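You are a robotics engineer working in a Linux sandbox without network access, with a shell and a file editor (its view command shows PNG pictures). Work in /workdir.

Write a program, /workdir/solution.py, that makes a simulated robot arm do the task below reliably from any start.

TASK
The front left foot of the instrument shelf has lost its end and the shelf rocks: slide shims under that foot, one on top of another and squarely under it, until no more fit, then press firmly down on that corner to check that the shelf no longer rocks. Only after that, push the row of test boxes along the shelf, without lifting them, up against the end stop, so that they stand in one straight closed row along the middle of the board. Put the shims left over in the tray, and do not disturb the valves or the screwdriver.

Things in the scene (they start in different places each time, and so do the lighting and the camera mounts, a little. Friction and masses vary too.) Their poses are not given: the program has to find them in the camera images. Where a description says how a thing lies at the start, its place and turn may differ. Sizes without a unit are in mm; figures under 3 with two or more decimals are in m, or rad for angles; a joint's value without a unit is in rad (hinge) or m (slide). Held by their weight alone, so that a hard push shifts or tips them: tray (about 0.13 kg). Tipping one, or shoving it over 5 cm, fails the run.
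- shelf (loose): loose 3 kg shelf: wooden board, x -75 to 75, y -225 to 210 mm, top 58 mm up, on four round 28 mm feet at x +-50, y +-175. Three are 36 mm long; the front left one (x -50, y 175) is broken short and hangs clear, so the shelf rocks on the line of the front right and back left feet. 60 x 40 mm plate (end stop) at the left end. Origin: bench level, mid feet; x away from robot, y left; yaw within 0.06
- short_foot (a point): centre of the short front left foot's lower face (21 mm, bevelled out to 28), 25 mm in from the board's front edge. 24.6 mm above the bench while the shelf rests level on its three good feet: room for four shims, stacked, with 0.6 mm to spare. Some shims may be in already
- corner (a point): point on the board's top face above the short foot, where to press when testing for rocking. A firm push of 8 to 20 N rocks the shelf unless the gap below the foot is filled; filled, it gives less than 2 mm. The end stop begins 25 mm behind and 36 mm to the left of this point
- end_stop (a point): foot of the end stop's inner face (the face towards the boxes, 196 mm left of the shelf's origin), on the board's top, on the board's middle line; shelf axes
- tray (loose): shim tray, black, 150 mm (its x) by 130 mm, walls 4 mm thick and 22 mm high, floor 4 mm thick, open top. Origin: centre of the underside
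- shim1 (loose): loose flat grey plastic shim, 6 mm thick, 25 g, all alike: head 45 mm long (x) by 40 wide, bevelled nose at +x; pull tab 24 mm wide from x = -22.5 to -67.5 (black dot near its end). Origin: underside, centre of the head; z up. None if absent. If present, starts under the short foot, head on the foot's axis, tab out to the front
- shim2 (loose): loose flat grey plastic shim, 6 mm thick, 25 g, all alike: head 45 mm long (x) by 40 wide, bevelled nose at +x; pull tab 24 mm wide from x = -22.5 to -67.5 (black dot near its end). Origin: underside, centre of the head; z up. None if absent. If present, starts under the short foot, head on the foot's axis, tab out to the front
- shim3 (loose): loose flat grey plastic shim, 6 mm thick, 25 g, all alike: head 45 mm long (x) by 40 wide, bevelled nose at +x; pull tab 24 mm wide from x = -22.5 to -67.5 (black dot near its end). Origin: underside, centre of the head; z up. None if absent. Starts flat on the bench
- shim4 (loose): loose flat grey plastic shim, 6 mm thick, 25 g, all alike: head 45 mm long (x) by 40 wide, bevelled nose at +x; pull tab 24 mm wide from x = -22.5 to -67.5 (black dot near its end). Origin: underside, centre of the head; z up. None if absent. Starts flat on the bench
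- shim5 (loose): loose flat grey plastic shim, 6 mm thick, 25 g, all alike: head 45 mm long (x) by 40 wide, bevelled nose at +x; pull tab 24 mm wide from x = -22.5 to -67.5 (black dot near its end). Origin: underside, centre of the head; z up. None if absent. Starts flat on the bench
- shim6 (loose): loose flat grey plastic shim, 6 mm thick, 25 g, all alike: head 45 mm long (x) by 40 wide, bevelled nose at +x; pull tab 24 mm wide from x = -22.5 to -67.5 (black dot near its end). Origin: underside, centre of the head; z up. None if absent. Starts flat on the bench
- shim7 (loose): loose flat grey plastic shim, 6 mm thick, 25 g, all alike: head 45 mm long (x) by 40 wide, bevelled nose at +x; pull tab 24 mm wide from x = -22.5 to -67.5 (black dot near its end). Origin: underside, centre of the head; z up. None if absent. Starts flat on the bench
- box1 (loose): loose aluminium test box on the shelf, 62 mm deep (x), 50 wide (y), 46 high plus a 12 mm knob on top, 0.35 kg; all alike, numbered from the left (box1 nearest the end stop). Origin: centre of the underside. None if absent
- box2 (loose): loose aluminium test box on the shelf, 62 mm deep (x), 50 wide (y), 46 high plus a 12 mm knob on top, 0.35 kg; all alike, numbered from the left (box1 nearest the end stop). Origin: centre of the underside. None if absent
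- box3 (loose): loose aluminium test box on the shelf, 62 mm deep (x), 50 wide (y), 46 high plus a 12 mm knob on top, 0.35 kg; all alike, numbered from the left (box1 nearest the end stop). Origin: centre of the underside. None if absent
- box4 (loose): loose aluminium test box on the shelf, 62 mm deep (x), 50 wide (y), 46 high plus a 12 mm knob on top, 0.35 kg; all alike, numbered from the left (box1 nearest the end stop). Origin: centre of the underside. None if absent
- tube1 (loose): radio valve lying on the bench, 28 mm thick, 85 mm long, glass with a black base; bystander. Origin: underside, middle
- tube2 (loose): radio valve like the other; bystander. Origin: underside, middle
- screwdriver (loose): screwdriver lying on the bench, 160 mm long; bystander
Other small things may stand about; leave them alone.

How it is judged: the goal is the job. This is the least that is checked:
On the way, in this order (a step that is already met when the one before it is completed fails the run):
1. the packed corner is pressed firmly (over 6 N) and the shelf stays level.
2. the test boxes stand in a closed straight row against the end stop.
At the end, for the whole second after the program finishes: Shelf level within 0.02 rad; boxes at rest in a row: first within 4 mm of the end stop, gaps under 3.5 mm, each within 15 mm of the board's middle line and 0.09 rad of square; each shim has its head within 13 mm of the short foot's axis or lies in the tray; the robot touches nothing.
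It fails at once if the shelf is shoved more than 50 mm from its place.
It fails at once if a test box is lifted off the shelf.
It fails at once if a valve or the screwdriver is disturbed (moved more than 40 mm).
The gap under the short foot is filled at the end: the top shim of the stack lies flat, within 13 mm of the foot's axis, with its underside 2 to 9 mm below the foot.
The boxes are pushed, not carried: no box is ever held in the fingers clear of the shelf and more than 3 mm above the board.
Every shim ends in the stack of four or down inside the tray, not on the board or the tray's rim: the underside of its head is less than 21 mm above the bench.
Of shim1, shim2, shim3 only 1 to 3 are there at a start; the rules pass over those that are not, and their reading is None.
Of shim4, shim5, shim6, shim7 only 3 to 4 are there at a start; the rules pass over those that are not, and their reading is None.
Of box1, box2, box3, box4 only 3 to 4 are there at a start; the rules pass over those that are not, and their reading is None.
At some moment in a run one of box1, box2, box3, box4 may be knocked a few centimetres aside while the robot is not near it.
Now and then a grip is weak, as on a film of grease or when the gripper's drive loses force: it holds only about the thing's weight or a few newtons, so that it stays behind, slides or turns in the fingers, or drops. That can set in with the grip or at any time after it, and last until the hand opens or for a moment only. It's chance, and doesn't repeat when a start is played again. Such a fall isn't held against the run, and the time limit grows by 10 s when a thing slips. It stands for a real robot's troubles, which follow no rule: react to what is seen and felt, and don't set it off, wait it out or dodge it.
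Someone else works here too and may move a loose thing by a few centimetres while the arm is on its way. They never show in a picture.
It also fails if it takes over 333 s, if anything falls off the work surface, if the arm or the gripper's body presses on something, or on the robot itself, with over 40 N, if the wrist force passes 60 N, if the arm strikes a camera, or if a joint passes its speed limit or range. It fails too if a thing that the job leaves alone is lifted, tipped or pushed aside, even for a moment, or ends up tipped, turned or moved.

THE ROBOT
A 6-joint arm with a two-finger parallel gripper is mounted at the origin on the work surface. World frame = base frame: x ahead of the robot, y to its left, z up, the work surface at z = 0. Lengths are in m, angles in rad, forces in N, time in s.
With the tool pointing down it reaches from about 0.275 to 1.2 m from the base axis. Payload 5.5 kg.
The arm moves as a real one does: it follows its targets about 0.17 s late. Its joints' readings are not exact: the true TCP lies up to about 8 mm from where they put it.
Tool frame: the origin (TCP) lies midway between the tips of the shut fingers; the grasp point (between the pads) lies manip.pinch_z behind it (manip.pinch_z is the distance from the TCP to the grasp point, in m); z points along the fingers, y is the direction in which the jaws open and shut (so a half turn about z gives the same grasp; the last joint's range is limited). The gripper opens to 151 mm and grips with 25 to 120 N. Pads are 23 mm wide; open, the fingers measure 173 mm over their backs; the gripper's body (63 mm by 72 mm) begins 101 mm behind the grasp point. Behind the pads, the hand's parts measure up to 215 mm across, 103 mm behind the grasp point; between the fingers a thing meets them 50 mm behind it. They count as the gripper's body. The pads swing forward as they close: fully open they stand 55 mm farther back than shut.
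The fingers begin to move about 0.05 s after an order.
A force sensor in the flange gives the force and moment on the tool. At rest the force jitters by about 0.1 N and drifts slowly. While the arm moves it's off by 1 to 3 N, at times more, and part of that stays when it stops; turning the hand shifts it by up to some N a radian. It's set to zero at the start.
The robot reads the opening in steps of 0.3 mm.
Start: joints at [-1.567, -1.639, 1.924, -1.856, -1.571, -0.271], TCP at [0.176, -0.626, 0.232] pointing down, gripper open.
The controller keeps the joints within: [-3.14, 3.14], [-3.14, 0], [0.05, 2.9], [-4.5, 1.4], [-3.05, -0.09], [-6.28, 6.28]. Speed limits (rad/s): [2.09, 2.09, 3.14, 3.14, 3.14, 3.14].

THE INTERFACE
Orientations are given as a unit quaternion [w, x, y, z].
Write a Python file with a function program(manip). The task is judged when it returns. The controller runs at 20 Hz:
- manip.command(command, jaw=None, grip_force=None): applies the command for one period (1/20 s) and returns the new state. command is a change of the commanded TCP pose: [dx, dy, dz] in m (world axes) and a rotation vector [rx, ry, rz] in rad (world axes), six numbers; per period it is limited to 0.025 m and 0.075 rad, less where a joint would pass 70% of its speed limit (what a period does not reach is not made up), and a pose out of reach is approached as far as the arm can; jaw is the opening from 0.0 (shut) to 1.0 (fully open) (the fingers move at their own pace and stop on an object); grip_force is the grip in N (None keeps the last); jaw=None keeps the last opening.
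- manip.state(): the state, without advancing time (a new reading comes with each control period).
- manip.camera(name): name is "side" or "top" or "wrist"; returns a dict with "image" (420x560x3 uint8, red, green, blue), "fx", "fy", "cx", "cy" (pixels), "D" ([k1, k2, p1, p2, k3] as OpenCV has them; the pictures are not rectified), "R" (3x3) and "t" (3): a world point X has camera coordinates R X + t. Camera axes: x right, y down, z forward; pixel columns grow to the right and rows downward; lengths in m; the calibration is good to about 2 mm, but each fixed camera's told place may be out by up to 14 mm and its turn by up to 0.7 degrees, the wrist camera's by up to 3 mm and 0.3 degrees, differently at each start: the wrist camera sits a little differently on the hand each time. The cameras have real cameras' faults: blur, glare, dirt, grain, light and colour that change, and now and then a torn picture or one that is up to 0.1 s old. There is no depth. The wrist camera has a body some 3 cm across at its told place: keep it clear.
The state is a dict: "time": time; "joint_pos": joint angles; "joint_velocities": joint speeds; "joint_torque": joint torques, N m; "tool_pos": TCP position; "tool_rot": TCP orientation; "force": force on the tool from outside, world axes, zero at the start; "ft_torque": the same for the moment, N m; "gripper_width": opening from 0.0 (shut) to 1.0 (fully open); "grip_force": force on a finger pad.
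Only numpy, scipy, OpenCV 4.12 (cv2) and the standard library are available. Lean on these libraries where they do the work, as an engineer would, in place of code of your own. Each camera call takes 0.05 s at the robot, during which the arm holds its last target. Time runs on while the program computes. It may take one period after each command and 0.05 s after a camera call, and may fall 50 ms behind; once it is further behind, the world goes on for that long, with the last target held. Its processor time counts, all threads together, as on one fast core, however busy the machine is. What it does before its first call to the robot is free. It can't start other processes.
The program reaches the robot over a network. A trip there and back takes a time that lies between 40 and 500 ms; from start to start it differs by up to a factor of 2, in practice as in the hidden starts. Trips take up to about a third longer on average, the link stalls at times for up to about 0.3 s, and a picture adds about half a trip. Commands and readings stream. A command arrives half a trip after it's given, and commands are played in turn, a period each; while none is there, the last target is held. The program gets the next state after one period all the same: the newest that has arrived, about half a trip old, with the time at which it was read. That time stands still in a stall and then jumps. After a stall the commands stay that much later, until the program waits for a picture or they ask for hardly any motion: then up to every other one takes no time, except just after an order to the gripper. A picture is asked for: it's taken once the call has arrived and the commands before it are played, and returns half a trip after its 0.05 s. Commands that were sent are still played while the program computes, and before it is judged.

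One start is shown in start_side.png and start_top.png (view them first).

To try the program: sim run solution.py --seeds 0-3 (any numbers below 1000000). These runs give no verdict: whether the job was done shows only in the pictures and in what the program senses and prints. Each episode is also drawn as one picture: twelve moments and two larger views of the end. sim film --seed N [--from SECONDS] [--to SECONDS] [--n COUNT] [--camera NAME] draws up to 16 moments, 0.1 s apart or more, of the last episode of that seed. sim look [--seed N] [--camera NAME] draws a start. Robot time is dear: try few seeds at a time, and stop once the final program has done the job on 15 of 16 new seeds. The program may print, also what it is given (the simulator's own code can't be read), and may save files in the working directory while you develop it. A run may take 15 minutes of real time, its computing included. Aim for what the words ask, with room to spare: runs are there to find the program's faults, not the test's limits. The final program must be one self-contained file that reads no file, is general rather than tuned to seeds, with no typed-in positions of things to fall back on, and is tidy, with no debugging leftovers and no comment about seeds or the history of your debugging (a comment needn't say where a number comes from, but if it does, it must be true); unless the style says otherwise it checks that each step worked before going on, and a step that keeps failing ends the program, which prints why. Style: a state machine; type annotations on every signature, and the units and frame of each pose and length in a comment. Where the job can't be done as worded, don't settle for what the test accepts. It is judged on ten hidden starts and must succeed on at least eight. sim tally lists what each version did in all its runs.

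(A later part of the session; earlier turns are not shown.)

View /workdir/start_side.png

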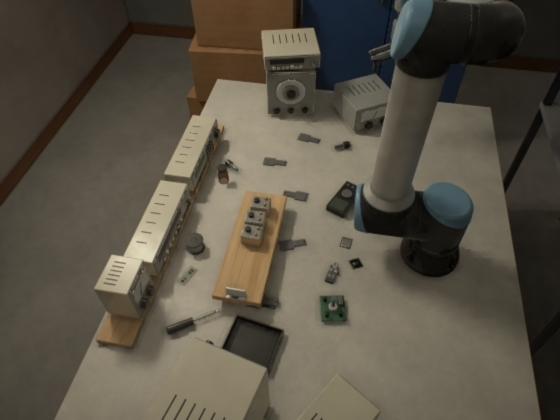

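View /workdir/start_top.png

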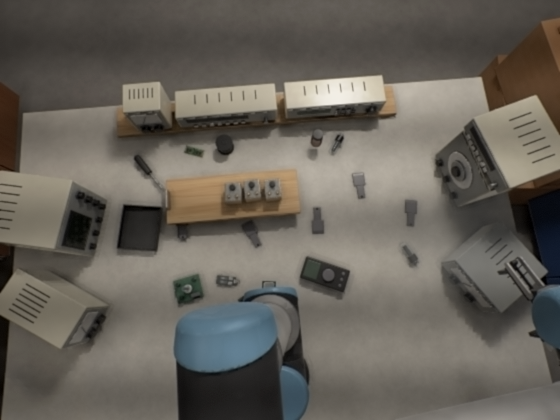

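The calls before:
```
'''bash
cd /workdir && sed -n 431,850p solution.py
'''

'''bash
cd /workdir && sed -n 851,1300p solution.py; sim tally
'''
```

```text
    """Straight moves, force-guarded moves and the jaws, over a link that lags."""

    def __init__(self, manip: Any) -> None:
        self.manip = manip
        self.state = manip.state()
        self.target = np.zeros(4)  # commanded TCP pose, world; its yaw is not wrapped
        self.target = self.pose

    @property
    def pose(self) -> Array:
        """The TCP's last reported world pose."""
        axis = Rotation.from_quat(self.state["tool_rot"], scalar_first=True).apply([1, 0, 0])
        yaw = self.target[3] + wrap(np.arctan2(axis[1], axis[0]) - self.target[3])
        return np.array([*self.state["tool_pos"], yaw])

    @property
    def opening(self) -> float:
        """Jaw opening, m."""
        return self.state["gripper_width"] * MAX_OPENING

    def step(self, change: Numbers = (0.0, 0.0, 0.0, 0.0), **jaws: float) -> None:
        """One control period, changing the target by a world-axes pose difference."""
        self.state = self.manip.command([*change[:3], 0.0, 0.0, change[3]], **jaws)
        self.target = self.target + change

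    def rest(self, periods: int = 4) -> Array:
        """Hold still; returns the mean force (N, world axes)."""
        forces = []
        for _ in range(periods):
            self.step()
            forces.append(self.state["force"])
        return np.mean(forces, axis=0)

    def settle(self) -> bool:
        """Wait until the arm is at its target; False if it has stopped short of it."""
        deadline = self.state["time"] + 1.5
        while self.state["time"] < deadline:
            if np.all(np.abs(self.pose - self.target) < [0.0006, 0.0006, 0.0003, 0.004]):
                return True
            self.step()
        return False

    def glide(self, goal: Array, speed: float = TRAVEL_SPEED, stop: Callable[[], bool] = lambda: False) -> bool:
        """Send a straight move to a world pose at `speed` (m/s); False if `stop` cut it short."""
        change = goal - self.target
        change[3] = wrap(change[3])
        if abs(self.target[3] + change[3]) > 1.35 * np.pi:
            change[3] -= np.copysign(2 * np.pi, change[3])
        periods = max(np.linalg.norm(change[:3]) / speed, abs(change[3]) / TURN_SPEED) / PERIOD
        if periods < 0.001:
            return True
        ramp = int(np.clip(np.sqrt(6 * periods), 2, 6))
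        ticks = np.arange(1, int(np.ceil(periods)) + ramp)
        shares = np.minimum(np.minimum(ticks, ticks[::-1]), ramp)
        for share in shares / shares.sum():
            self.step(change * share)
            if stop():
                return False
        return True

    def move(self, goal: Array, speed: float = TRAVEL_SPEED) -> None:
        """Move to a world pose through free space and come to rest there."""
        for _ in range(2):
            self.glide(goal, speed)
            if self.settle():
                return
            self.target = self.pose
        raise Failure(f"the arm does not reach {goal.round(3)}")

    def slide(self, goal: Array, speed: float, limit: float) -> bool:
        """Move from rest to rest at a world pose; False if a force change of `limit` (N) cut the move short."""
        zero = self.rest(3)
        arrived = self.glide(goal, speed, lambda: np.linalg.norm(self.state["force"] - zero) > limit)
        self.settle()
        return arrived

    def feel(self, direction: Numbers, distance: float, force: float, zero: Array, lead: float = 0.0006) -> bool:
        """Creep up to `distance` (m) along a world unit vector; True once it resists with `force` (N) over `zero`.

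        The target stays within `lead` (m) of the reported pose, which bounds the force however late the link is.
        """
        end = self.target[:3] @ direction + distance
        deadline = self.state["time"] + 4 + distance / lead
        while self.state["time"] < deadline:
            if (zero - self.state["force"]) @ direction > force:
                return True
            reported, commanded = self.pose[:3] @ direction, self.target[:3] @ direction
            if reported > end - 0.0001:
                break
            advance = np.clip(min(reported + lead, end) - commanded, 0, lead / 4)
            self.step([*advance * np.array(direction), 0.0])
        return False

    def touch_down(self, distance: float) -> float | None:
        """Creep down up to `distance` (m); the TCP's world z (m) at contact, or None."""
        return self.pose[2] if self.feel((0, 0, -1), distance, 3.0, self.rest()) else None

    def order_jaws(self, opening: float, lift: float = 0.0) -> None:
        """Start the jaws towards an opening (m), raising the target by `lift` (m)."""
        self.step((0.0, 0.0, lift, 0.0), jaw=opening / MAX_OPENING, grip_force=GRIP_FORCE)

    def set_jaws(self, opening: float) -> None:
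        """Drive the jaws to an opening (m) and wait until they are there or have stalled."""
        self.order_jaws(opening)
        deadline = self.state["time"] + 1.5
        while self.state["time"] < deadline and abs(self.opening - opening) > 0.0006:
            self.step()

    def grip(self, width: float) -> None:
        """Close gently on a thing of that width (m), rising as far as the flexing fingers swing down."""
        self.order_jaws(min(self.opening, width + 0.005))
        self.rest(2)
        openings = np.linspace(width + 0.002, width - SQUEEZE, 7)
        for opening in openings:
            self.order_jaws(opening, (tip_rise(width) - tip_rise(width - SQUEEZE) + 0.0001) / len(openings))
        deadline = self.state["time"] + 0.9
        while self.state["time"] < deadline and self.state["grip_force"] < 0.85 * GRIP_FORCE:
            self.step()
        self.rest(5)


# ---------------------------------------------------------------------------- the job

@dataclass(frozen=True)
class Grasp:
    pose: tuple[float, float, float, float]  # the hand in the shim frame, height aside
    width: float  # m, of the shim between the pads
    opening: float  # m, on approach
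    outline: tuple[float, float]  # m, hand x and y size of what comes lower than the board's top

    def clearance(self, shim: Array) -> float:
        """Room (m) between hand and board for a shim at a shelf-frame pose."""
        rim = walls(rectangle(*self.outline), 0, 0, Cue.DARK, 0.005).points
        return board_distance(place(compose(shim, self.pose), rim))

    def height(self, underside: float) -> float:
        """TCP z (m) for closing on a shim whose underside is at that z (m)."""
        return underside + TIP_GAP - tip_rise(self.width)


BY_TAB = Grasp((-0.054, 0.0, 0.0, 0.0), TAB_WIDTH, 0.039, (0.040, 0.107))
# Grasps for moving a shim into the open when the board leaves no room at its tab.
SHIFT_GRASPS = (
    *(Grasp((0.0, 0.0, 0.0, yaw), HEAD_WIDTH, 0.055, (0.040, 0.123)) for yaw in (0.0, np.pi)),
    *(Grasp((SHIM_MIDDLE_X, y, 0.0, yaw), NOSE_X - TAB_END_X, 0.103, (0.026, 0.129))
      for y in (-0.006, 0.0, 0.006) for yaw in (-np.pi / 2, np.pi / 2)))
MIN_CLEARANCE = 0.005  # m
SEATED = np.array([FOOT_X, FOOT_Y, 0.0, 0.0])  # a shim in the stack, shelf frame
ENTRY_X = BOARD_FRONT - 0.006 - NOSE_X  # m, shelf x of a shim whose nose is just clear of the board
WORK_X, WORK_HALF_WIDTH = -0.176, 0.033  # m, shelf frame: how far out and aside the fingers go at the foot
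LAYING_AREA = ((-0.090, -0.040), (0.045, 0.040))  # m, shim frame: corners of what shim and fingers take up
TRAY_SLOTS = (-0.023, 0.023, 0.0)  # m, tray y of a spare shim


class State(Enum):
    SURVEY = auto()
    CHECK_STACK = auto()
    CLEAR_TRAY = auto()
    FETCH = auto()
    SET_ASIDE = auto()
    INSERT = auto()
    RESEAT = auto()
    PRESS = auto()
    CHECK_ROW = auto()
    STRAIGHTEN = auto()
    PUSH_ROW = auto()
    STOW = auto()
    DONE = auto()


MAX_VISITS = {State.SURVEY: 8, State.CHECK_STACK: 16, State.CLEAR_TRAY: 2, State.FETCH: 18, State.SET_ASIDE: 7,
              State.INSERT: 8, State.RESEAT: 5, State.PRESS: 3, State.CHECK_ROW: 12, State.STRAIGHTEN: 5,
              State.PUSH_ROW: 5, State.STOW: 7}


class Job:
    """The state machine. Each state's method does one step, checks it and returns the next state."""

    def __init__(self, manip: Any) -> None:
        self.manip = manip
        self.arm = Arm(manip)
        self.shelf = self.find_shelf()  # world pose; z is the bench as the wrist camera places it
        self.tray: Array | None = None  # world pose
        self.shims: list[Array] = []  # world poses of the loose shims
        self.front_view: View | None = None  # the latest picture of the bench in front of the shelf
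        self.mirages: list[Array] = []  # world poses where a close look showed no shim
        self.boxes: list[Array] = []  # shelf-frame poses, from the left
        self.camera_shift: Array | None = None  # m, hand frame: correction to the wrist camera's place
        self.bench_z: float | None = None  # m, world z of the TCP when shut fingers touch the bench at the foot
        self.dot_error: float | None = None  # m, the stack's height as seen less as touched
        self.visits: Counter[State] = Counter()
        self.box_count = 0  # the most boxes seen on the shelf
        self.stacked = 0
        self.top_shim = SEATED  # shelf-frame pose
        self.grasp = BY_TAB
        self.resume = State.FETCH  # what follows SET_ASIDE
        self.stowed: list[float] = []  # m, tray y of the shims laid in the tray
        self.tested = False
        self.swept = False  # the last survey came after the last handling of a shim or the corner

    def run(self) -> None:
        steps = {State.SURVEY: self.survey, State.CHECK_STACK: self.check_stack, State.CLEAR_TRAY: self.clear_tray,
                 State.FETCH: self.fetch, State.SET_ASIDE: self.set_aside, State.INSERT: self.insert,
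                 State.RESEAT: self.reseat, State.PRESS: self.press, State.CHECK_ROW: self.check_row,
                 State.STRAIGHTEN: self.straighten, State.PUSH_ROW: self.push_row, State.STOW: self.stow}
        state = State.SURVEY
        while state is not State.DONE:
            self.visits[state] += 1
            if self.visits[state] > MAX_VISITS[state]:
                raise Failure(f"{state.name} was tried {MAX_VISITS[state]} times without finishing the job")
            state = steps[state]()
        if len(self.boxes) < self.box_count:
            raise Failure("a box has left the shelf and may not be lifted back; the rest of the job is done")
        self.report("done")

    # Helpers

    def report(self, message: str) -> None:
        print(f"{self.arm.state['time']:6.1f} s  {message}")

    def on_shelf(self, x: float, y: float, z: float, yaw: float = 0.0) -> Array:
        """World TCP pose for a shelf-frame pose, with z taken from the touched bench once that is known."""
        origin = self.shelf if self.bench_z is None else at_height(self.shelf, self.bench_z)
        return compose(origin, [x, y, z, yaw])

    def look(self, mask_hand: bool = True) -> View:
        """A wrist picture; the arm must be at rest."""
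        shift = np.zeros(2) if self.camera_shift is None else turn(self.arm.target[3]) @ self.camera_shift
        view = View(self.manip.camera("wrist"), [*shift, 0.0])
        self.arm.step()
        return view.without(self.arm.target, hand_blocks(self.arm.opening)) if mask_hand else view

    def look_at_bench(self) -> View:
        return self.look().without(self.shelf, [BOARD_BLOCK])

    def rise(self) -> None:
        """Lift the hand straight up until it clears the boxes."""
        self.arm.glide(at_height(self.arm.target, max(self.arm.target[2], HOVER_Z)), 0.25)

    def travel(self, goal: Array, opening: float) -> None:
        """Take the empty hand to a world pose above the boxes, setting the jaws (m) on the way."""
        self.rise()
        self.arm.order_jaws(opening)
        self.arm.move(goal)
        self.arm.set_jaws(opening)

    def carry(self, goal: Array) -> None:
        """Take a held shim to a world TCP pose, keeping low and in front of the shelf."""
        for end in (self.arm.target, goal):
            x, y, _, yaw = relative(self.shelf, end)
            self.arm.glide(self.on_shelf(min(x, LANE_X), y, CARRY_Z, yaw))
        self.arm.move(goal)

    def holding(self) -> bool:
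        """Whether the jaws stand at the width of the shim as it was grasped."""
        return -0.0025 < self.arm.opening + FINGER_FLEX * self.arm.state["grip_force"] - self.grasp.width < 0.0045

    def holding_firmly(self) -> bool:
        return self.holding() and self.arm.state["grip_force"] > GRIP_FORCE / 3

    def release(self) -> None:
        self.arm.set_jaws(self.grasp.opening)

    def shim_in_hand(self) -> Array | None:
        """Hand-frame pose of the shim held by its tab; None if it is gone, hangs down or has slid far."""
        expected = at_height(invert(BY_TAB.pose), -BY_TAB.height(0.0))
        for _ in range(2):
            if not self.holding_firmly():
                break
            views, guess = [self.look()], compose(self.arm.target, expected)
            match = fit(views, SHIM, guess, reach=0.008)
            held = relative(self.arm.target, match.pose)
            droop = guess[2] - fit(views, SHIM, guess, ANY_HEIGHT, reach=0.008).pose[2]
            if match.support[0] > 0.5 and droop < 0.008 and np.all(np.abs(held - expected) < [0.005, 0.004, 1, 0.1]):
                return at_height(held, 0.0)
        return None

    def find_shelf(self) -> Array:
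        """Rough world pose of the shelf, looked for all over the bench in the top camera's picture."""
        for _ in range(3):
            view = View(self.manip.camera("top"))
            _, guess = search([view], BOARD, REACH_CENTRE, REACH_EXTENT, np.linspace(-0.12, 0.12, 7), 0.005)[0]
            match = fit([view], BOARD, guess, reach=0.012, tolerance=0.006)
            if match.quality > 0.6:
                return match.pose
        raise Failure("the top camera does not show the shelf")

    def refit_shelf(self, views: Sequence[View], extent: float) -> bool:
        """Update the shelf's pose from wrist views, looking up to `extent` (m) from where it was."""
        _, guess = search(views, BOARD, self.shelf, (extent, extent), np.linspace(-0.06, 0.06, 7), 0.003)[0]
        match = fit(views, BOARD, guess, (0.02, 0.02, 0.004, 0.1), reach=0.008, tolerance=0.004)
        if match.support[:2].min() < 0.5:
            return False
        self.shelf = match.pose
        return True

    def calibrate_camera(self) -> None:
        """Find the wrist camera's offset from where it sees the fingertips."""
        match = fit([self.look(mask_hand=False)], pad_shape(self.arm.opening), self.arm.target,
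                    (0.01, 0.01, 1e-5, 1e-5), reach=0.006, tolerance=0.0012)
        shift = -relative(self.arm.target, match.pose)[:2]
        if match.quality > 0.6 and np.linalg.norm(shift) < 0.007:
            self.camera_shift = shift

    def blocks_stack(self, shim: Array) -> bool:
        """Whether a loose shim (world pose) lies where the hand works at the foot."""
        points = place(relative(self.shelf, shim), SHIM_POINTS)
        return bool(np.any((np.abs(points[:, 1] - FOOT_Y) < WORK_HALF_WIDTH) & (points[:, 0] > WORK_X)))

    def tray_intrusion(self, tray: Array) -> float:
        """How far (m, shelf y) the tray at a world pose reaches into where the hand works at the foot."""
        x, y = place(relative(self.shelf, tray), TRAY[0].points).T
        return float(np.max(FOOT_Y + WORK_HALF_WIDTH - y[(x > WORK_X) & (x < BOARD_FRONT - 0.015)], initial=0.0))

    def room_among_shims(self, frame: Array, low: Numbers, high: Numbers) -> float:
        """Room (m) between the loose shims and a rectangle (corners in m, in the world pose `frame`)."""
        rooms = [distance_to(place(relative(frame, shim), SHIM_POINTS), low, high) for shim in self.shims]
        return min(rooms, default=np.inf)

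    def choose_grasp(self, shim: Array) -> Grasp:
        """The tab if there is room at it, else the roomiest other grasp, for a shim's world pose."""
        local = relative(self.shelf, shim)
        if BY_TAB.clearance(local) >= MIN_CLEARANCE:
            return BY_TAB

        def merit(grasp: Grasp) -> float:
            camera = compose(compose(local, grasp.pose), [CAMERA_X, CAMERA_Y, 0, 0])
            room, open_view = min(grasp.clearance(local), 0.012), board_distance(camera[None])
            return room + 0.01 * open_view - 0.1 * abs(grasp.pose[1])
        return max(SHIFT_GRASPS, key=merit)

    def read_row(self, view: View) -> None:
        """Update the boxes' poses from a view of the whole board."""
        found = find_boxes(view, compose(self.shelf, [0, -0.008, BOARD_TOP, 0]), (0.075, 0.21), 6)
        self.boxes = sorted((relative(self.shelf, box) for box in found), key=lambda box: -box[1])
        self.box_count = max(self.box_count, len(self.boxes))

    def is_stray(self, box: Array) -> bool:
        """Whether a box (shelf-frame pose) needs nudging.

        Until the corner is tested, only one knocked so far forward that it may tip the shelf does.
        """
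        return (abs(box[0]) > 0.003 or abs(box[3]) > 0.04) if self.tested else box[0] < -0.03

    def next_step(self) -> State:
        """What is left to do once the hand is empty."""
        if not self.tested:
            return State.FETCH if self.stacked < FULL_STACK else State.PRESS
        if not self.visits[State.CHECK_ROW]:
            return State.CHECK_ROW
        if self.shims:
            return State.SURVEY if self.tray is None else State.FETCH
        if not self.swept and self.arm.state["time"] > TIME_LIMIT - 22:
            self.report("no time is left for a last look over the bench")
            self.swept = True
        return State.CHECK_ROW if self.swept else State.SURVEY

    # States, each followed by the parts that only it uses

    def survey(self) -> State:
        """Look over the bench for the shelf, the tray and the loose shims."""
        stations = [self.on_shelf(-0.075, y, SURVEY_Z) for y in (-0.42, -0.07, 0.28)]
        if relative(self.shelf, self.arm.target)[1] > -0.07:
            stations.reverse()
        if self.bench_z is None:
            self.arm.glide(at_height(self.arm.target, SURVEY_Z))
        views = []
        for station in stations:
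            self.travel(station, MAX_OPENING)
            views.append(self.look())
        if not self.refit_shelf(views, 0.05):
            self.report("the shelf's edges are not clear")
            return State.SURVEY
        self.read_row(views[1])
        views = [view.without(self.shelf, [BOARD_BLOCK]) for view in views]
        centres = [at_height(compose(station, [-0.04, CAMERA_Y, 0, 0]), self.shelf[2]) for station in stations]
        trays = [find_tray(view, centre, (0.2, 0.3), ALL_ROUND[12:36]) for view, centre in zip(views, centres)]
        if any(trays):
            _, self.tray = max(filter(None, trays), key=lambda found: found[0])
        found = [match for view, centre in zip(views, centres) for match in find_shims(view, centre, (0.22, 0.34), 9)]
        self.shims = []
        for match in sorted(found, key=lambda match: -match.quality * match.seen):
            in_stack = np.linalg.norm(relative(self.shelf, match.pose)[:2] - SEATED[:2]) < 0.02
            in_tray = self.tray is not None and np.all(np.abs(relative(self.tray, match.pose)[:2]) < 0.06)
            known = any(np.linalg.norm(match.pose[:2] - shim[:2]) < 0.025 for shim in self.shims)
            mirage = sum(np.linalg.norm(match.pose[:2] - spot[:2]) < 0.01 for spot in self.mirages) >= 2
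            if not (in_stack or in_tray or known or mirage):
                self.shims.append(match.pose)
        self.report(f"loose shims: {len(self.shims)}, boxes: {len(self.boxes)}, tray found: {self.tray is not None}")
        self.swept = True
        if not self.tested and any(map(self.is_stray, self.boxes)):
            return State.STRAIGHTEN
        if self.bench_z is not None and any(map(self.blocks_stack, self.shims)):
            return State.FETCH
        return State.CHECK_STACK

    def check_stack(self) -> State:
        """Count the shims under the foot from the height of the top one's dot, seen from two sides."""
        for baseline in (0.14, 0.20):
            views, before = self.look_at_foot(baseline), self.shelf
            if not self.refit_shelf(views, 0.015) or (abs(self.shelf[0] - before[0]) > 0.004 and not self.swept):
                self.report("the shelf is not where it was")
                return State.SURVEY
            views = [view.without(self.shelf, [BOARD_BLOCK]) for view in views]
            self.front_view = min(views, key=lambda view: view.centre[1])
            seat = compose(self.shelf, SEATED)
            top = find_top_shim(views, seat)
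            if top is not None or (self.stacked <= 1 and not shows_tab(views, seat)):
                break
        else:
            self.report("the top shim of the stack is not clear to see")
            return State.SURVEY
        if self.tray is not None and not self.tested:
            found = find_tray(max(views, key=lambda view: view.centre[1]), self.tray, (0.06, 0.06), SLIGHT_TURNS)
            if found is not None and self.tray_intrusion(found[1]) > 0.003:
                return State.CLEAR_TRAY
        if self.bench_z is None:
            self.bench_z = self.touch(BOARD_FRONT - 0.075, FOOT_Y, self.shelf[2])
        count = 0
        if top is not None:
```

```text
            self.top_shim = relative(self.shelf, top)
            height = top[2] + SHIM_THICKNESS
            if self.dot_error is None:
                x, y, _, _ = compose(self.top_shim, BY_TAB.pose)
                self.dot_error = height - self.touch(min(x, BOARD_FRONT - 0.026), y, height)
            count = round((height - self.dot_error - self.bench_z) / SHIM_THICKNESS)
        offset = (self.top_shim - SEATED)[:2]
        self.report(f"shims under the foot: {count}, the top one's dot off by {in_mm(offset)}")
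        if 0 < count < self.stacked and np.linalg.norm(offset) > 0.02:
            self.report("a shim has fallen off the stack")
            self.shims.append(at_height(top, self.shelf[2]))
            self.stacked -= 1
            return State.FETCH
        expected, self.stacked = self.stacked, count
        if count < expected - 1:
            raise Failure("the lower shims have been pushed out of reach under the shelf")
        if count < expected and not self.swept:
            return State.SURVEY
        if count > 0 and np.linalg.norm(offset) > (0.006 if self.visits[State.INSERT] else 0.013):
            return State.RESEAT
        return self.next_step()

    def look_at_foot(self, baseline: float) -> list[View]:
        """Two views of the stack's tabs, `baseline` (m) apart along the shelf."""
        views = []
        ys = FOOT_Y - CAMERA_Y + np.array([-0.5, 0.5]) * baseline
        for y in sorted(ys, key=lambda y: abs(y - relative(self.shelf, self.arm.target)[1])):
            self.travel(self.on_shelf(BOARD_FRONT - 0.01 - CAMERA_X, y, HOVER_Z), BY_TAB.opening)
            if self.camera_shift is None and not views:
                self.calibrate_camera()
            views.append(self.look())
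        return views

    def touch(self, x: float, y: float, seen_z: float) -> float:
        """World z (m) at which shut fingers meet a surface seen at a shelf-frame x, y and a world z (m)."""
        spot = at_height(self.on_shelf(x, y, 0.0), seen_z + 0.008)
        self.arm.glide(at_height(self.arm.target, max(self.arm.target[2], CLOSE_VIEW_Z)))
        self.arm.order_jaws(0.0)
        self.arm.glide(at_height(spot, self.arm.target[2]))
        self.arm.move(spot, 0.2)
        contact = self.arm.touch_down(0.016)
        if contact is None:
            raise Failure("a surface is not at the height at which it was seen")
        return contact

    def clear_tray(self) -> State:
        """Ease the tray away from the foot by pushing on the inside of its left wall."""
        self.travel(at_height(compose(self.tray, [0.03 - CAMERA_X, 0, 0, 0]), ROW_VIEW_Z), 0.0)
        found = find_tray(self.look_at_bench(), self.tray, (0.06, 0.06), SLIGHT_TURNS)
        if found is None:
            return State.SURVEY
        _, self.tray = found
        play, shift = 0.008, min(self.tray_intrusion(self.tray) + 0.006, 0.024)  # m
        self.report(f"the tray is in the way at the foot; moving it by {1000 * shift:.0f} mm")
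        inside = compose(self.tray, [0, TRAY_WIDTH / 2 - TRAY_FLOOR - PAD_THICKNESS - play, 0, 0])
        x, y, _, yaw = relative(self.shelf, inside)
        z = (TRAY_FLOOR + TRAY_WALL) / 2
        self.arm.glide(self.on_shelf(x, y, CARRY_Z, yaw), 0.2)
        self.arm.move(self.on_shelf(x, y, z, yaw), 0.08)
        self.arm.slide(self.on_shelf(x, y + play + shift, z, yaw), 0.025, 5.0)
        self.arm.glide(compose(self.arm.target, [0, -0.005, 0, 0]), 0.05)
        return State.CHECK_STACK

    def fetch(self) -> State:
        """Pick up a loose shim, looking again on the way in case it has been moved."""
        if not self.shims:
            self.report("a shim is needed but none is known")
            return State.SURVEY
        foot = compose(self.shelf, SEATED)
        self.shims.sort(key=lambda shim: (not self.blocks_stack(shim), self.choose_grasp(shim) is not BY_TAB,
                                          np.linalg.norm(shim[:2] - foot[:2]) + 0.15 * abs(wrap(shim[3]))))
        shim = self.shims.pop(0)
        self.swept = False
        self.grasp = self.choose_grasp(shim)
        shim = self.locate(shim)
        if shim is None:
            return self.next_step()
        self.grasp = self.choose_grasp(shim)
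        if self.grasp.clearance(relative(self.shelf, shim)) < 0.001:
            raise Failure("a shim lies too close to the shelf for the fingers")
        self.travel(at_height(compose(shim, self.grasp.pose), HOVER_Z), self.grasp.opening)
        self.arm.move(at_height(self.arm.target, self.bench_z + CLOSE_VIEW_Z), 0.25)
        match = fit([self.look_at_bench()], SHIM, shim)
        if match.quality < 0.55 or np.any(np.abs(relative(shim, match.pose)) > [0.005, 0.005, 1, 0.12]):
            self.report("the shim is not where it was just seen")
            self.shims.append(shim)
            return State.FETCH
        shim = match.pose
        if not self.pick(shim):
            self.report("the grasp missed or is weak")
            self.release()
            self.shims.append(shim)
            return State.FETCH
        if self.blocks_stack(shim) or (self.stacked >= FULL_STACK and not self.tested):
            return self.back_out("clearing a shim away from the foot", State.CHECK_STACK)
        if self.grasp is not BY_TAB:
            return self.back_out("moving a shim into the open", State.FETCH)
        if self.shim_in_hand() is None:
            self.report("the shim did not come up properly")
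            self.put_down(shim)
            return State.FETCH
        return State.STOW if self.tested else State.INSERT

    def locate(self, shim: Array) -> Array | None:
        """From above, the world pose of the shim last seen at a world pose, or None if it is not about there."""
        hand = at_height(compose(shim, self.grasp.pose), HOVER_Z)
        for offset, extent in (([-0.02, 0, 0, 0], 0.07), ([-0.07, 0.04, 0.06, 0], 0.12)):  # m, hand frame; m
            self.travel(compose(hand, offset), self.grasp.opening)
            found = [match.pose for match in find_shims(self.look_at_bench(), shim, (extent, extent), 5)
                     if all(np.linalg.norm(match.pose[:2] - other[:2]) > 0.015 for other in self.shims)]
            if found:
                return min(found, key=lambda pose: np.linalg.norm(pose[:2] - shim[:2]))
        self.report("there is no shim where one was seen")
        self.mirages.append(shim)
        return None

    def pick(self, shim: Array) -> bool:
        """Feel for the bench beside a shim (world pose), grip the shim and lift it."""
        rise = tip_rise(self.grasp.opening)
        hand = compose(shim, self.grasp.pose)
        reach = np.array([PAD_HALF_WIDTH, self.grasp.opening / 2 + PAD_THICKNESS])
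        crowded = self.room_among_shims(hand, -reach, reach) < 0.006 or self.blocks_stack(shim)
        self.arm.move(at_height(hand, self.bench_z + 0.003 + crowded * SHIM_THICKNESS - rise), 0.1)
        contact = self.arm.touch_down(0.014)
        if contact is None or contact + rise > self.bench_z + 0.0045:
            self.arm.move(self.arm.target + [0, 0, 0.005, 0])
            return False
        self.arm.move(at_height(self.arm.target, self.grasp.height(contact + rise)), 0.05)
        self.arm.grip(self.grasp.width)
        if not self.holding_firmly():
            return False
        points = place(relative(self.shelf, shim), SHIM_POINTS)
        forward, right = BOARD_FRONT - 0.03 - points[:, 0].max(), BOARD_RIGHT - 0.006 - points[:, 1].max()
        if max(forward, right) < 0:  # come out from under the board, or a box overhanging it, before rising
            way_out = turn(self.shelf[3]) @ ([forward, 0] if forward + 0.024 > right else [0, right])
            self.arm.glide(self.arm.target + [0, 0, 0.04 if board_distance(points) > 0.005 else 0.008, 0], 0.15)
            self.arm.glide(self.arm.target + [*way_out, 0, 0], 0.1)
        self.arm.move(at_height(self.arm.target, self.bench_z + CARRY_Z), 0.15)
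        return True

    def put_down(self, spot: Array) -> None:
        """Lay the shim in the fingers straight down, at a world pose, giving way if it hangs down."""
        self.arm.slide(at_height(self.arm.target, self.grasp.height(self.bench_z + 0.005)), 0.04, 4.0)
        self.release()
        self.shims.append(spot)

    def set_aside(self) -> State:
        """Lay the held shim where there is room to take it by its tab."""
        spots = [compose(self.shelf, [-0.145, y + SHIM_MIDDLE_X, 0, -np.pi / 2]) for y in np.linspace(0.06, -0.12, 7)]
        spots = [spot for spot in spots if self.room_among_shims(spot, *LAYING_AREA) > 0.003]
        if not spots:
            raise Failure("there is no free place to lay a shim")
        spot = min(spots, key=lambda spot: max(clutter(self.front_view, spot, *LAYING_AREA), 0.01))
        self.carry(at_height(compose(spot, self.grasp.pose), self.bench_z + CARRY_Z))
        if not self.holding():
            return self.lost_shim()
        self.put_down(spot)
        return self.resume

    def back_out(self, reason: str, resume: State) -> State:
        """Break off what was being done with the held shim; once it is laid down, go on at `resume`."""
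        self.report(reason)
        self.arm.glide(at_height(self.arm.target, self.bench_z + CARRY_Z), 0.15)
        self.resume = resume
        return State.SET_ASIDE

    def lost_shim(self) -> State:
        """Recover from a shim that has dropped from the fingers or turned in them."""
        if self.holding():
            resume = State.FETCH if self.tested else State.CHECK_STACK
            return self.back_out("the shim has slipped in the fingers", resume)
        self.report("the shim has dropped")
        self.release()
        return State.SURVEY

    def insert(self) -> State:
        """Slide the held shim onto the stack."""
        self.carry(self.on_shelf(ENTRY_X + BY_TAB.pose[0] - 0.018, FOOT_Y, CARRY_Z))
        board = fit([self.look()], BOARD, self.shelf, reach=0.012)
        held = self.shim_in_hand()
        if held is None:
            return self.lost_shim()
        drift = compose(board.pose, SEATED) - compose(self.shelf, SEATED)
        if board.support[0] < 0.5 or np.linalg.norm(drift[:2]) > 0.005:
            return self.back_out("the shelf has tipped or moved", State.SURVEY)
        layer = self.stacked * SHIM_THICKNESS

        def hand(shim_x: float, lift: float) -> Array:
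            """World TCP pose that holds the shim at a shelf x (m), `lift` (m) above the stack."""
            x, y, _, yaw = compose([shim_x, FOOT_Y, 0, 0], invert(held))
            return self.on_shelf(x, y, BY_TAB.height(layer + lift), yaw)

        # A drooping nose would drag the stack away, so look again low down and feel for any contact.
        self.arm.move(hand(ENTRY_X - 0.004, 0.025), 0.12)
        if self.shim_in_hand() is None:
            return self.lost_shim()
        zero = self.arm.rest()
        lowered = self.arm.slide(hand(ENTRY_X, 0.003), 0.04, 5.0)
        if not lowered or (self.arm.rest() - zero)[2] > 1.5 or not self.holding_firmly():
            return self.lost_shim()
        if self.stacked < FULL_STACK - 1:
            if self.arm.slide(hand(FOOT_X, 0.003), 0.03, 4.0):
                self.arm.glide(hand(FOOT_X, 0.0013), 0.01)
                self.arm.settle()
        else:
            # The last gap is too tight for any tilt: let the shim lie flat on the stack and grip it as it lies.
            at_foot = FOOT_X - FOOT_RADIUS - NOSE_X
            self.arm.slide(hand(at_foot, 0.0025), 0.03, 4.0)
            self.arm.set_jaws(TAB_WIDTH + 0.003)
            self.arm.slide(at_height(self.arm.target, hand(at_foot, 0.0003)[2]), 0.01, 4.0)
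            self.push_home(hand(FOOT_X, 0.0))
        self.release()
        self.stacked += 1
        return State.CHECK_STACK

    def push_home(self, goal: Array) -> None:
        """Grip the tab of the shim lying on top of the stack and slide it, just clear, to a world TCP pose."""
        self.arm.grip(TAB_WIDTH)
        self.arm.glide(at_height(self.arm.target, self.arm.pose[2] + SLIDE_GAP), 0.01)
        self.arm.rest(8)
        if not self.arm.slide(at_height(goal, self.arm.target[2]), 0.009, 8.0):
            self.report("the shim meets resistance")

    def reseat(self) -> State:
        """Take the top shim of the stack by its tab and bring it squarely under the foot."""
        self.grasp = BY_TAB
        underside = (self.stacked - 1) * SHIM_THICKNESS
        x, y, _, yaw = compose(self.top_shim, BY_TAB.pose)
        x = min(x, BOARD_FRONT - BY_TAB.outline[0] / 2 - MIN_CLEARANCE)
        held = relative([x, y, 0, yaw], at_height(self.top_shim, 0.0))
        self.travel(self.on_shelf(x, y, HOVER_Z, yaw), BY_TAB.opening)
        self.arm.move(self.on_shelf(x, y, underside + SHIM_THICKNESS, yaw), 0.2)
        z = BY_TAB.height(underside) + 0.0005
        if self.arm.touch_down(self.arm.target[2] - self.bench_z - z) is None:
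            self.push_home(self.on_shelf(*compose(SEATED, invert(held))))
            self.release()
        return State.CHECK_STACK

    def press(self) -> State:
        """Press on the corner and measure how far it gives below the level board's top."""
        level = self.on_shelf(CORNER_X, CORNER_Y, BOARD_TOP, np.pi / 2)
        self.swept = False
        self.travel(at_height(level, HOVER_Z), 0.0)
        self.arm.move(level + [0, 0, 0.002, 0], 0.15)
        zero = self.arm.rest()
        force = 0.0
        if self.arm.feel((0, 0, -1), 0.005, 9.0, zero, lead=0.0003):
            for _ in range(5):
                self.arm.rest(6)
                force = (self.arm.rest(6) - zero)[2]
                if 10 < force < 17:
                    break
                self.arm.step([0, 0, np.clip((force - 13) / 50e3, -0.0002, 0.0002), 0])
            force = (self.arm.rest(10) - zero)[2]
        give = level[2] - self.arm.pose[2]
        self.report(f"the corner gives {1000 * give:.1f} mm under {force:.1f} N")
        self.arm.glide(level + [0, 0, 0.004, 0], 0.01)
        self.tested = force > 8 and give < 0.002
        return self.next_step() if self.tested else State.CHECK_STACK

    def check_row(self) -> State:
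        """Measure the boxes from above and decide what the row still needs."""
        for x, y in ((0.04, 0.0), (0.06, 0.03), (0.03, -0.03)):  # m, the camera over the shelf
            self.travel(self.on_shelf(x - CAMERA_X, y - CAMERA_Y, ROW_VIEW_Z), MAX_OPENING)
            view = self.look()
            self.boxes = []
            if self.refit_shelf([view], 0.03):
                self.read_row(view)
            if len(self.boxes) >= max(3, self.box_count):
                break
        if not self.boxes:
            self.report("the boxes are not to be seen")
            return State.SURVEY
        xs, ys, _, yaws = np.transpose(self.boxes)
        gaps = -np.diff([STOP_Y + BOX_WIDTH / 2, *ys]) - BOX_WIDTH
        self.report(f"boxes off the middle by {in_mm(xs)}, gaps {in_mm(gaps)}, turned {np.abs(yaws).max():.2f} rad")
        if np.abs(xs).max() > 0.006 or np.abs(yaws).max() > 0.055:
            return State.STRAIGHTEN
        if gaps.max() > 0.002:
            return State.PUSH_ROW
        return State.DONE if self.swept and not self.shims else self.next_step()

    def look_at_box(self, index: int) -> bool:
        """Update a box's pose from close above; False if it is no longer where it was seen."""
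        expected = compose(self.shelf, self.boxes[index])
        for _ in range(2):
            found = find_boxes(self.look(), expected, (0.012, 0.012), 1)
            if found and np.linalg.norm(found[0][:2] - expected[:2]) < 0.012:
                self.boxes[index] = relative(self.shelf, found[0])
                return True
        return False

    def straddle(self, index: int, opening: float) -> Array | None:
        """A hand pose in a box's frame at which fingers that far apart (m) miss the other boxes."""
        ys = opening / 2 + np.linspace(0, PAD_THICKNESS + 0.008, 4)
        fingers = block(np.linspace(-PAD_HALF_WIDTH, PAD_HALF_WIDTH, 4), [*ys, *-ys], [0.0])
        half = np.array([BOX_DEPTH, BOX_WIDTH]) / 2
        for y in (0.0, 0.007, -0.007, 0.014, -0.014):
            hand = np.array([0.0, y, 0.0, np.pi / 2])
            if all(distance_to(place(relative(other, compose(self.boxes[index], hand)), fingers), -half, half) > 0.004
                   for other in self.boxes[:index] + self.boxes[index + 1:]):
                return hand
        return None

    def straighten(self) -> State:
        """Nudge each stray box square onto the middle line, between jaws that stay just clear of gripping it."""
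        wide, snug = BOX_DEPTH + 0.022, BOX_DEPTH + 0.0008  # m
        z = BOARD_TOP + 0.012 - tip_rise(snug)
        for index, (x, y, _, yaw) in enumerate(self.boxes):
            if not self.is_stray(self.boxes[index]):
                continue
            self.travel(self.on_shelf(x, y - 0.01, HOVER_Z, yaw + np.pi / 2), wide)
            if not self.look_at_box(index):
                return State.CHECK_ROW if self.tested else State.SURVEY
            x, y, _, _ = self.boxes[index]
            straddle = self.straddle(index, wide)
            if straddle is None:
                continue
            hand = compose(self.boxes[index], straddle)
            self.arm.glide(self.on_shelf(*at_height(hand, HOVER_Z - 0.01)))
            self.arm.move(self.on_shelf(*at_height(hand, z)), 0.12)
            self.arm.set_jaws(snug)
            y = min(y, (self.boxes[index - 1][1] if index else STOP_Y + BOX_WIDTH / 2) - BOX_WIDTH - 0.001)
            self.arm.slide(self.on_shelf(*compose([-np.sign(x) * 0.0004, y, z, 0], straddle)), 0.025, 14.0)
            self.arm.set_jaws(wide)
            self.boxes[index] = np.array([0.0, y, BOARD_TOP, 0.0])
        return State.PUSH_ROW if self.tested else State.SURVEY

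    def push_row(self) -> State:
        """Push the last box with the sides of both pads until the row is felt to meet the end stop."""
        behind = BOX_WIDTH / 2 + PAD_HALF_WIDTH  # m, from the last box's centre to the pushing TCP
        z, yaw = BOARD_TOP + 0.010, np.pi / 2
        self.travel(self.on_shelf(0, self.boxes[-1][1] - behind - 0.01, HOVER_Z, yaw), 0.028)
        if not self.look_at_box(-1):
            return State.CHECK_ROW
        start = self.boxes[-1][1] - behind - 0.01
        closed = STOP_Y - (len(self.boxes) - 0.5) * BOX_WIDTH - behind
        self.arm.glide(self.on_shelf(0, start, HOVER_Z - 0.01, yaw))
        self.arm.move(self.on_shelf(0, start, z, yaw), 0.12)
        zero = self.arm.rest()
        leftward = np.array([*turn(self.shelf[3])[:, 1], 0.0])
        if self.arm.glide(self.on_shelf(0, closed - 0.005, z, yaw), 0.04,
                          lambda: (zero - self.arm.state["force"]) @ leftward > 18):
            drag = (zero - self.arm.state["force"]) @ leftward
            self.arm.settle()
            if not self.arm.feel(leftward, 0.009, max(drag + 5, 11.0), zero, lead=0.001):
                self.report("the end stop was not felt")
        self.arm.glide(compose(self.arm.target, [-0.008, 0, 0, 0]), 0.05)
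        return State.CHECK_ROW

    def stow(self) -> State:
        """Lay the held shim in the tray, looking again at the tray just before."""
        for back in (0.025, 0.0):  # m, tray x
            above = compose(self.tray, [BY_TAB.pose[0] - SHIM_MIDDLE_X - back, 0, 0, 0])
            self.carry(at_height(above, self.bench_z + CARRY_Z))
            if not self.holding():
                return self.lost_over_tray()
            view = self.look_at_bench().without(compose(self.arm.target, invert(BY_TAB.pose)), [SHIM_BLOCK])
            found = find_tray(view, self.tray, (0.06, 0.06), SLIGHT_TURNS)
            if found is not None:
                break
        else:
            return self.back_out("the tray is not where it was", State.SURVEY)
        _, self.tray = found
        slots = {y: compose(self.tray, [-SHIM_MIDDLE_X, y, 0, 0]) for y in TRAY_SLOTS}  # world poses
        y = min(slots, key=lambda y: (BY_TAB.clearance(relative(self.shelf, slots[y])) < 0, self.stowed.count(y)))
        layer = sum(abs(y - other) < HEAD_WIDTH for other in self.stowed)
        hand = compose(slots[y], BY_TAB.pose)
        self.arm.glide(at_height(hand, self.bench_z + TRAY_WALL + 0.02), 0.15)
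        self.arm.move(at_height(hand, self.bench_z + TRAY_WALL + 0.001), 0.08)
        if self.arm.touch_down(0.004) is not None:
            return self.back_out("the hand or the shim has met the tray", State.SURVEY)
        if not self.holding():
            return self.lost_over_tray()
        underside = self.bench_z + TRAY_FLOOR + layer * SHIM_THICKNESS + 0.003
        self.arm.slide(at_height(hand, BY_TAB.height(underside)), 0.02, 4.0)
        self.arm.set_jaws(TAB_WIDTH + 0.007)
        self.stowed.append(y)
        return self.next_step()

    def lost_over_tray(self) -> State:
        """The dropped shim may lie anywhere in the tray, so later ones are let go a layer higher."""
        self.stowed.append(0.0)
        return self.lost_shim()


def program(manip: Any) -> None:
    try:
        Job(manip).run()
    except Failure as failure:
        print(f"Stopped: {failure}")
version 1, dev/e0.py: 1 runs, on seeds 0; peak wrist force 0 N, highest fall 0 mm, largest shift of a thing to be left alone 0 mm
version 2, dev/e1.py: 1 runs, on seeds 0; peak wrist force 60 N, highest fall 0 mm, largest shift of a thing to be left alone 0 mm
version 3, dev/e1.py: 1 runs, on seeds 0; peak wrist force 20 N, highest fall 0 mm, largest shift of a thing to be left alone 0 mm
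version 4, dev/rec.py: 1 runs, on seeds 0; peak wrist force 23 N, highest fall 17 mm, largest shift of a thing to be left alone 0 mm
version 5, dev/rec.py: 1 runs, on seeds 0; peak wrist force 21 N, highest fall 17 mm, largest shift of a thing to be left alone 0 mm
version 6, dev/rec.py: 3 runs, on seeds 1-3; peak wrist force 23 N, highest fall 2 mm, largest shift of a thing to be left alone 0 mm
version 7, dev/rec.py: 4 runs, on seeds 3,8-9,11; peak wrist force 25 N, highest fall 2 mm, largest shift of a thing to be left alone 7 mm
version 8, dev/rec.py: 4 runs, on seeds 3,8,11,13; peak wrist force 68 N, highest fall 2 mm, largest shift of a thing to be left alone 0 mm
version 9, dev/rec.py: 4 runs, on seeds 3,5,8,13; peak wrist force 23 N, highest fall 2 mm, largest shift of a thing to be left alone 0 mm
version 10, dev/rec.py: 4 runs, on seeds 13,100-102; peak wrist force 21 N, highest fall 3 mm, largest shift of a thing to be left alone 0 mm
version 11, dev/r1.py: 1 runs, on seeds 13; peak wrist force 21 N, highest fall 6 mm, largest shift of a thing to be left alone 0 mm
version 12, dev/r2.py: 1 runs, on seeds 9; peak wrist force 24 N, highest fall 51 mm, largest shift of a thing to be left alone 0 mm
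The program as it stands hasn't run.
```

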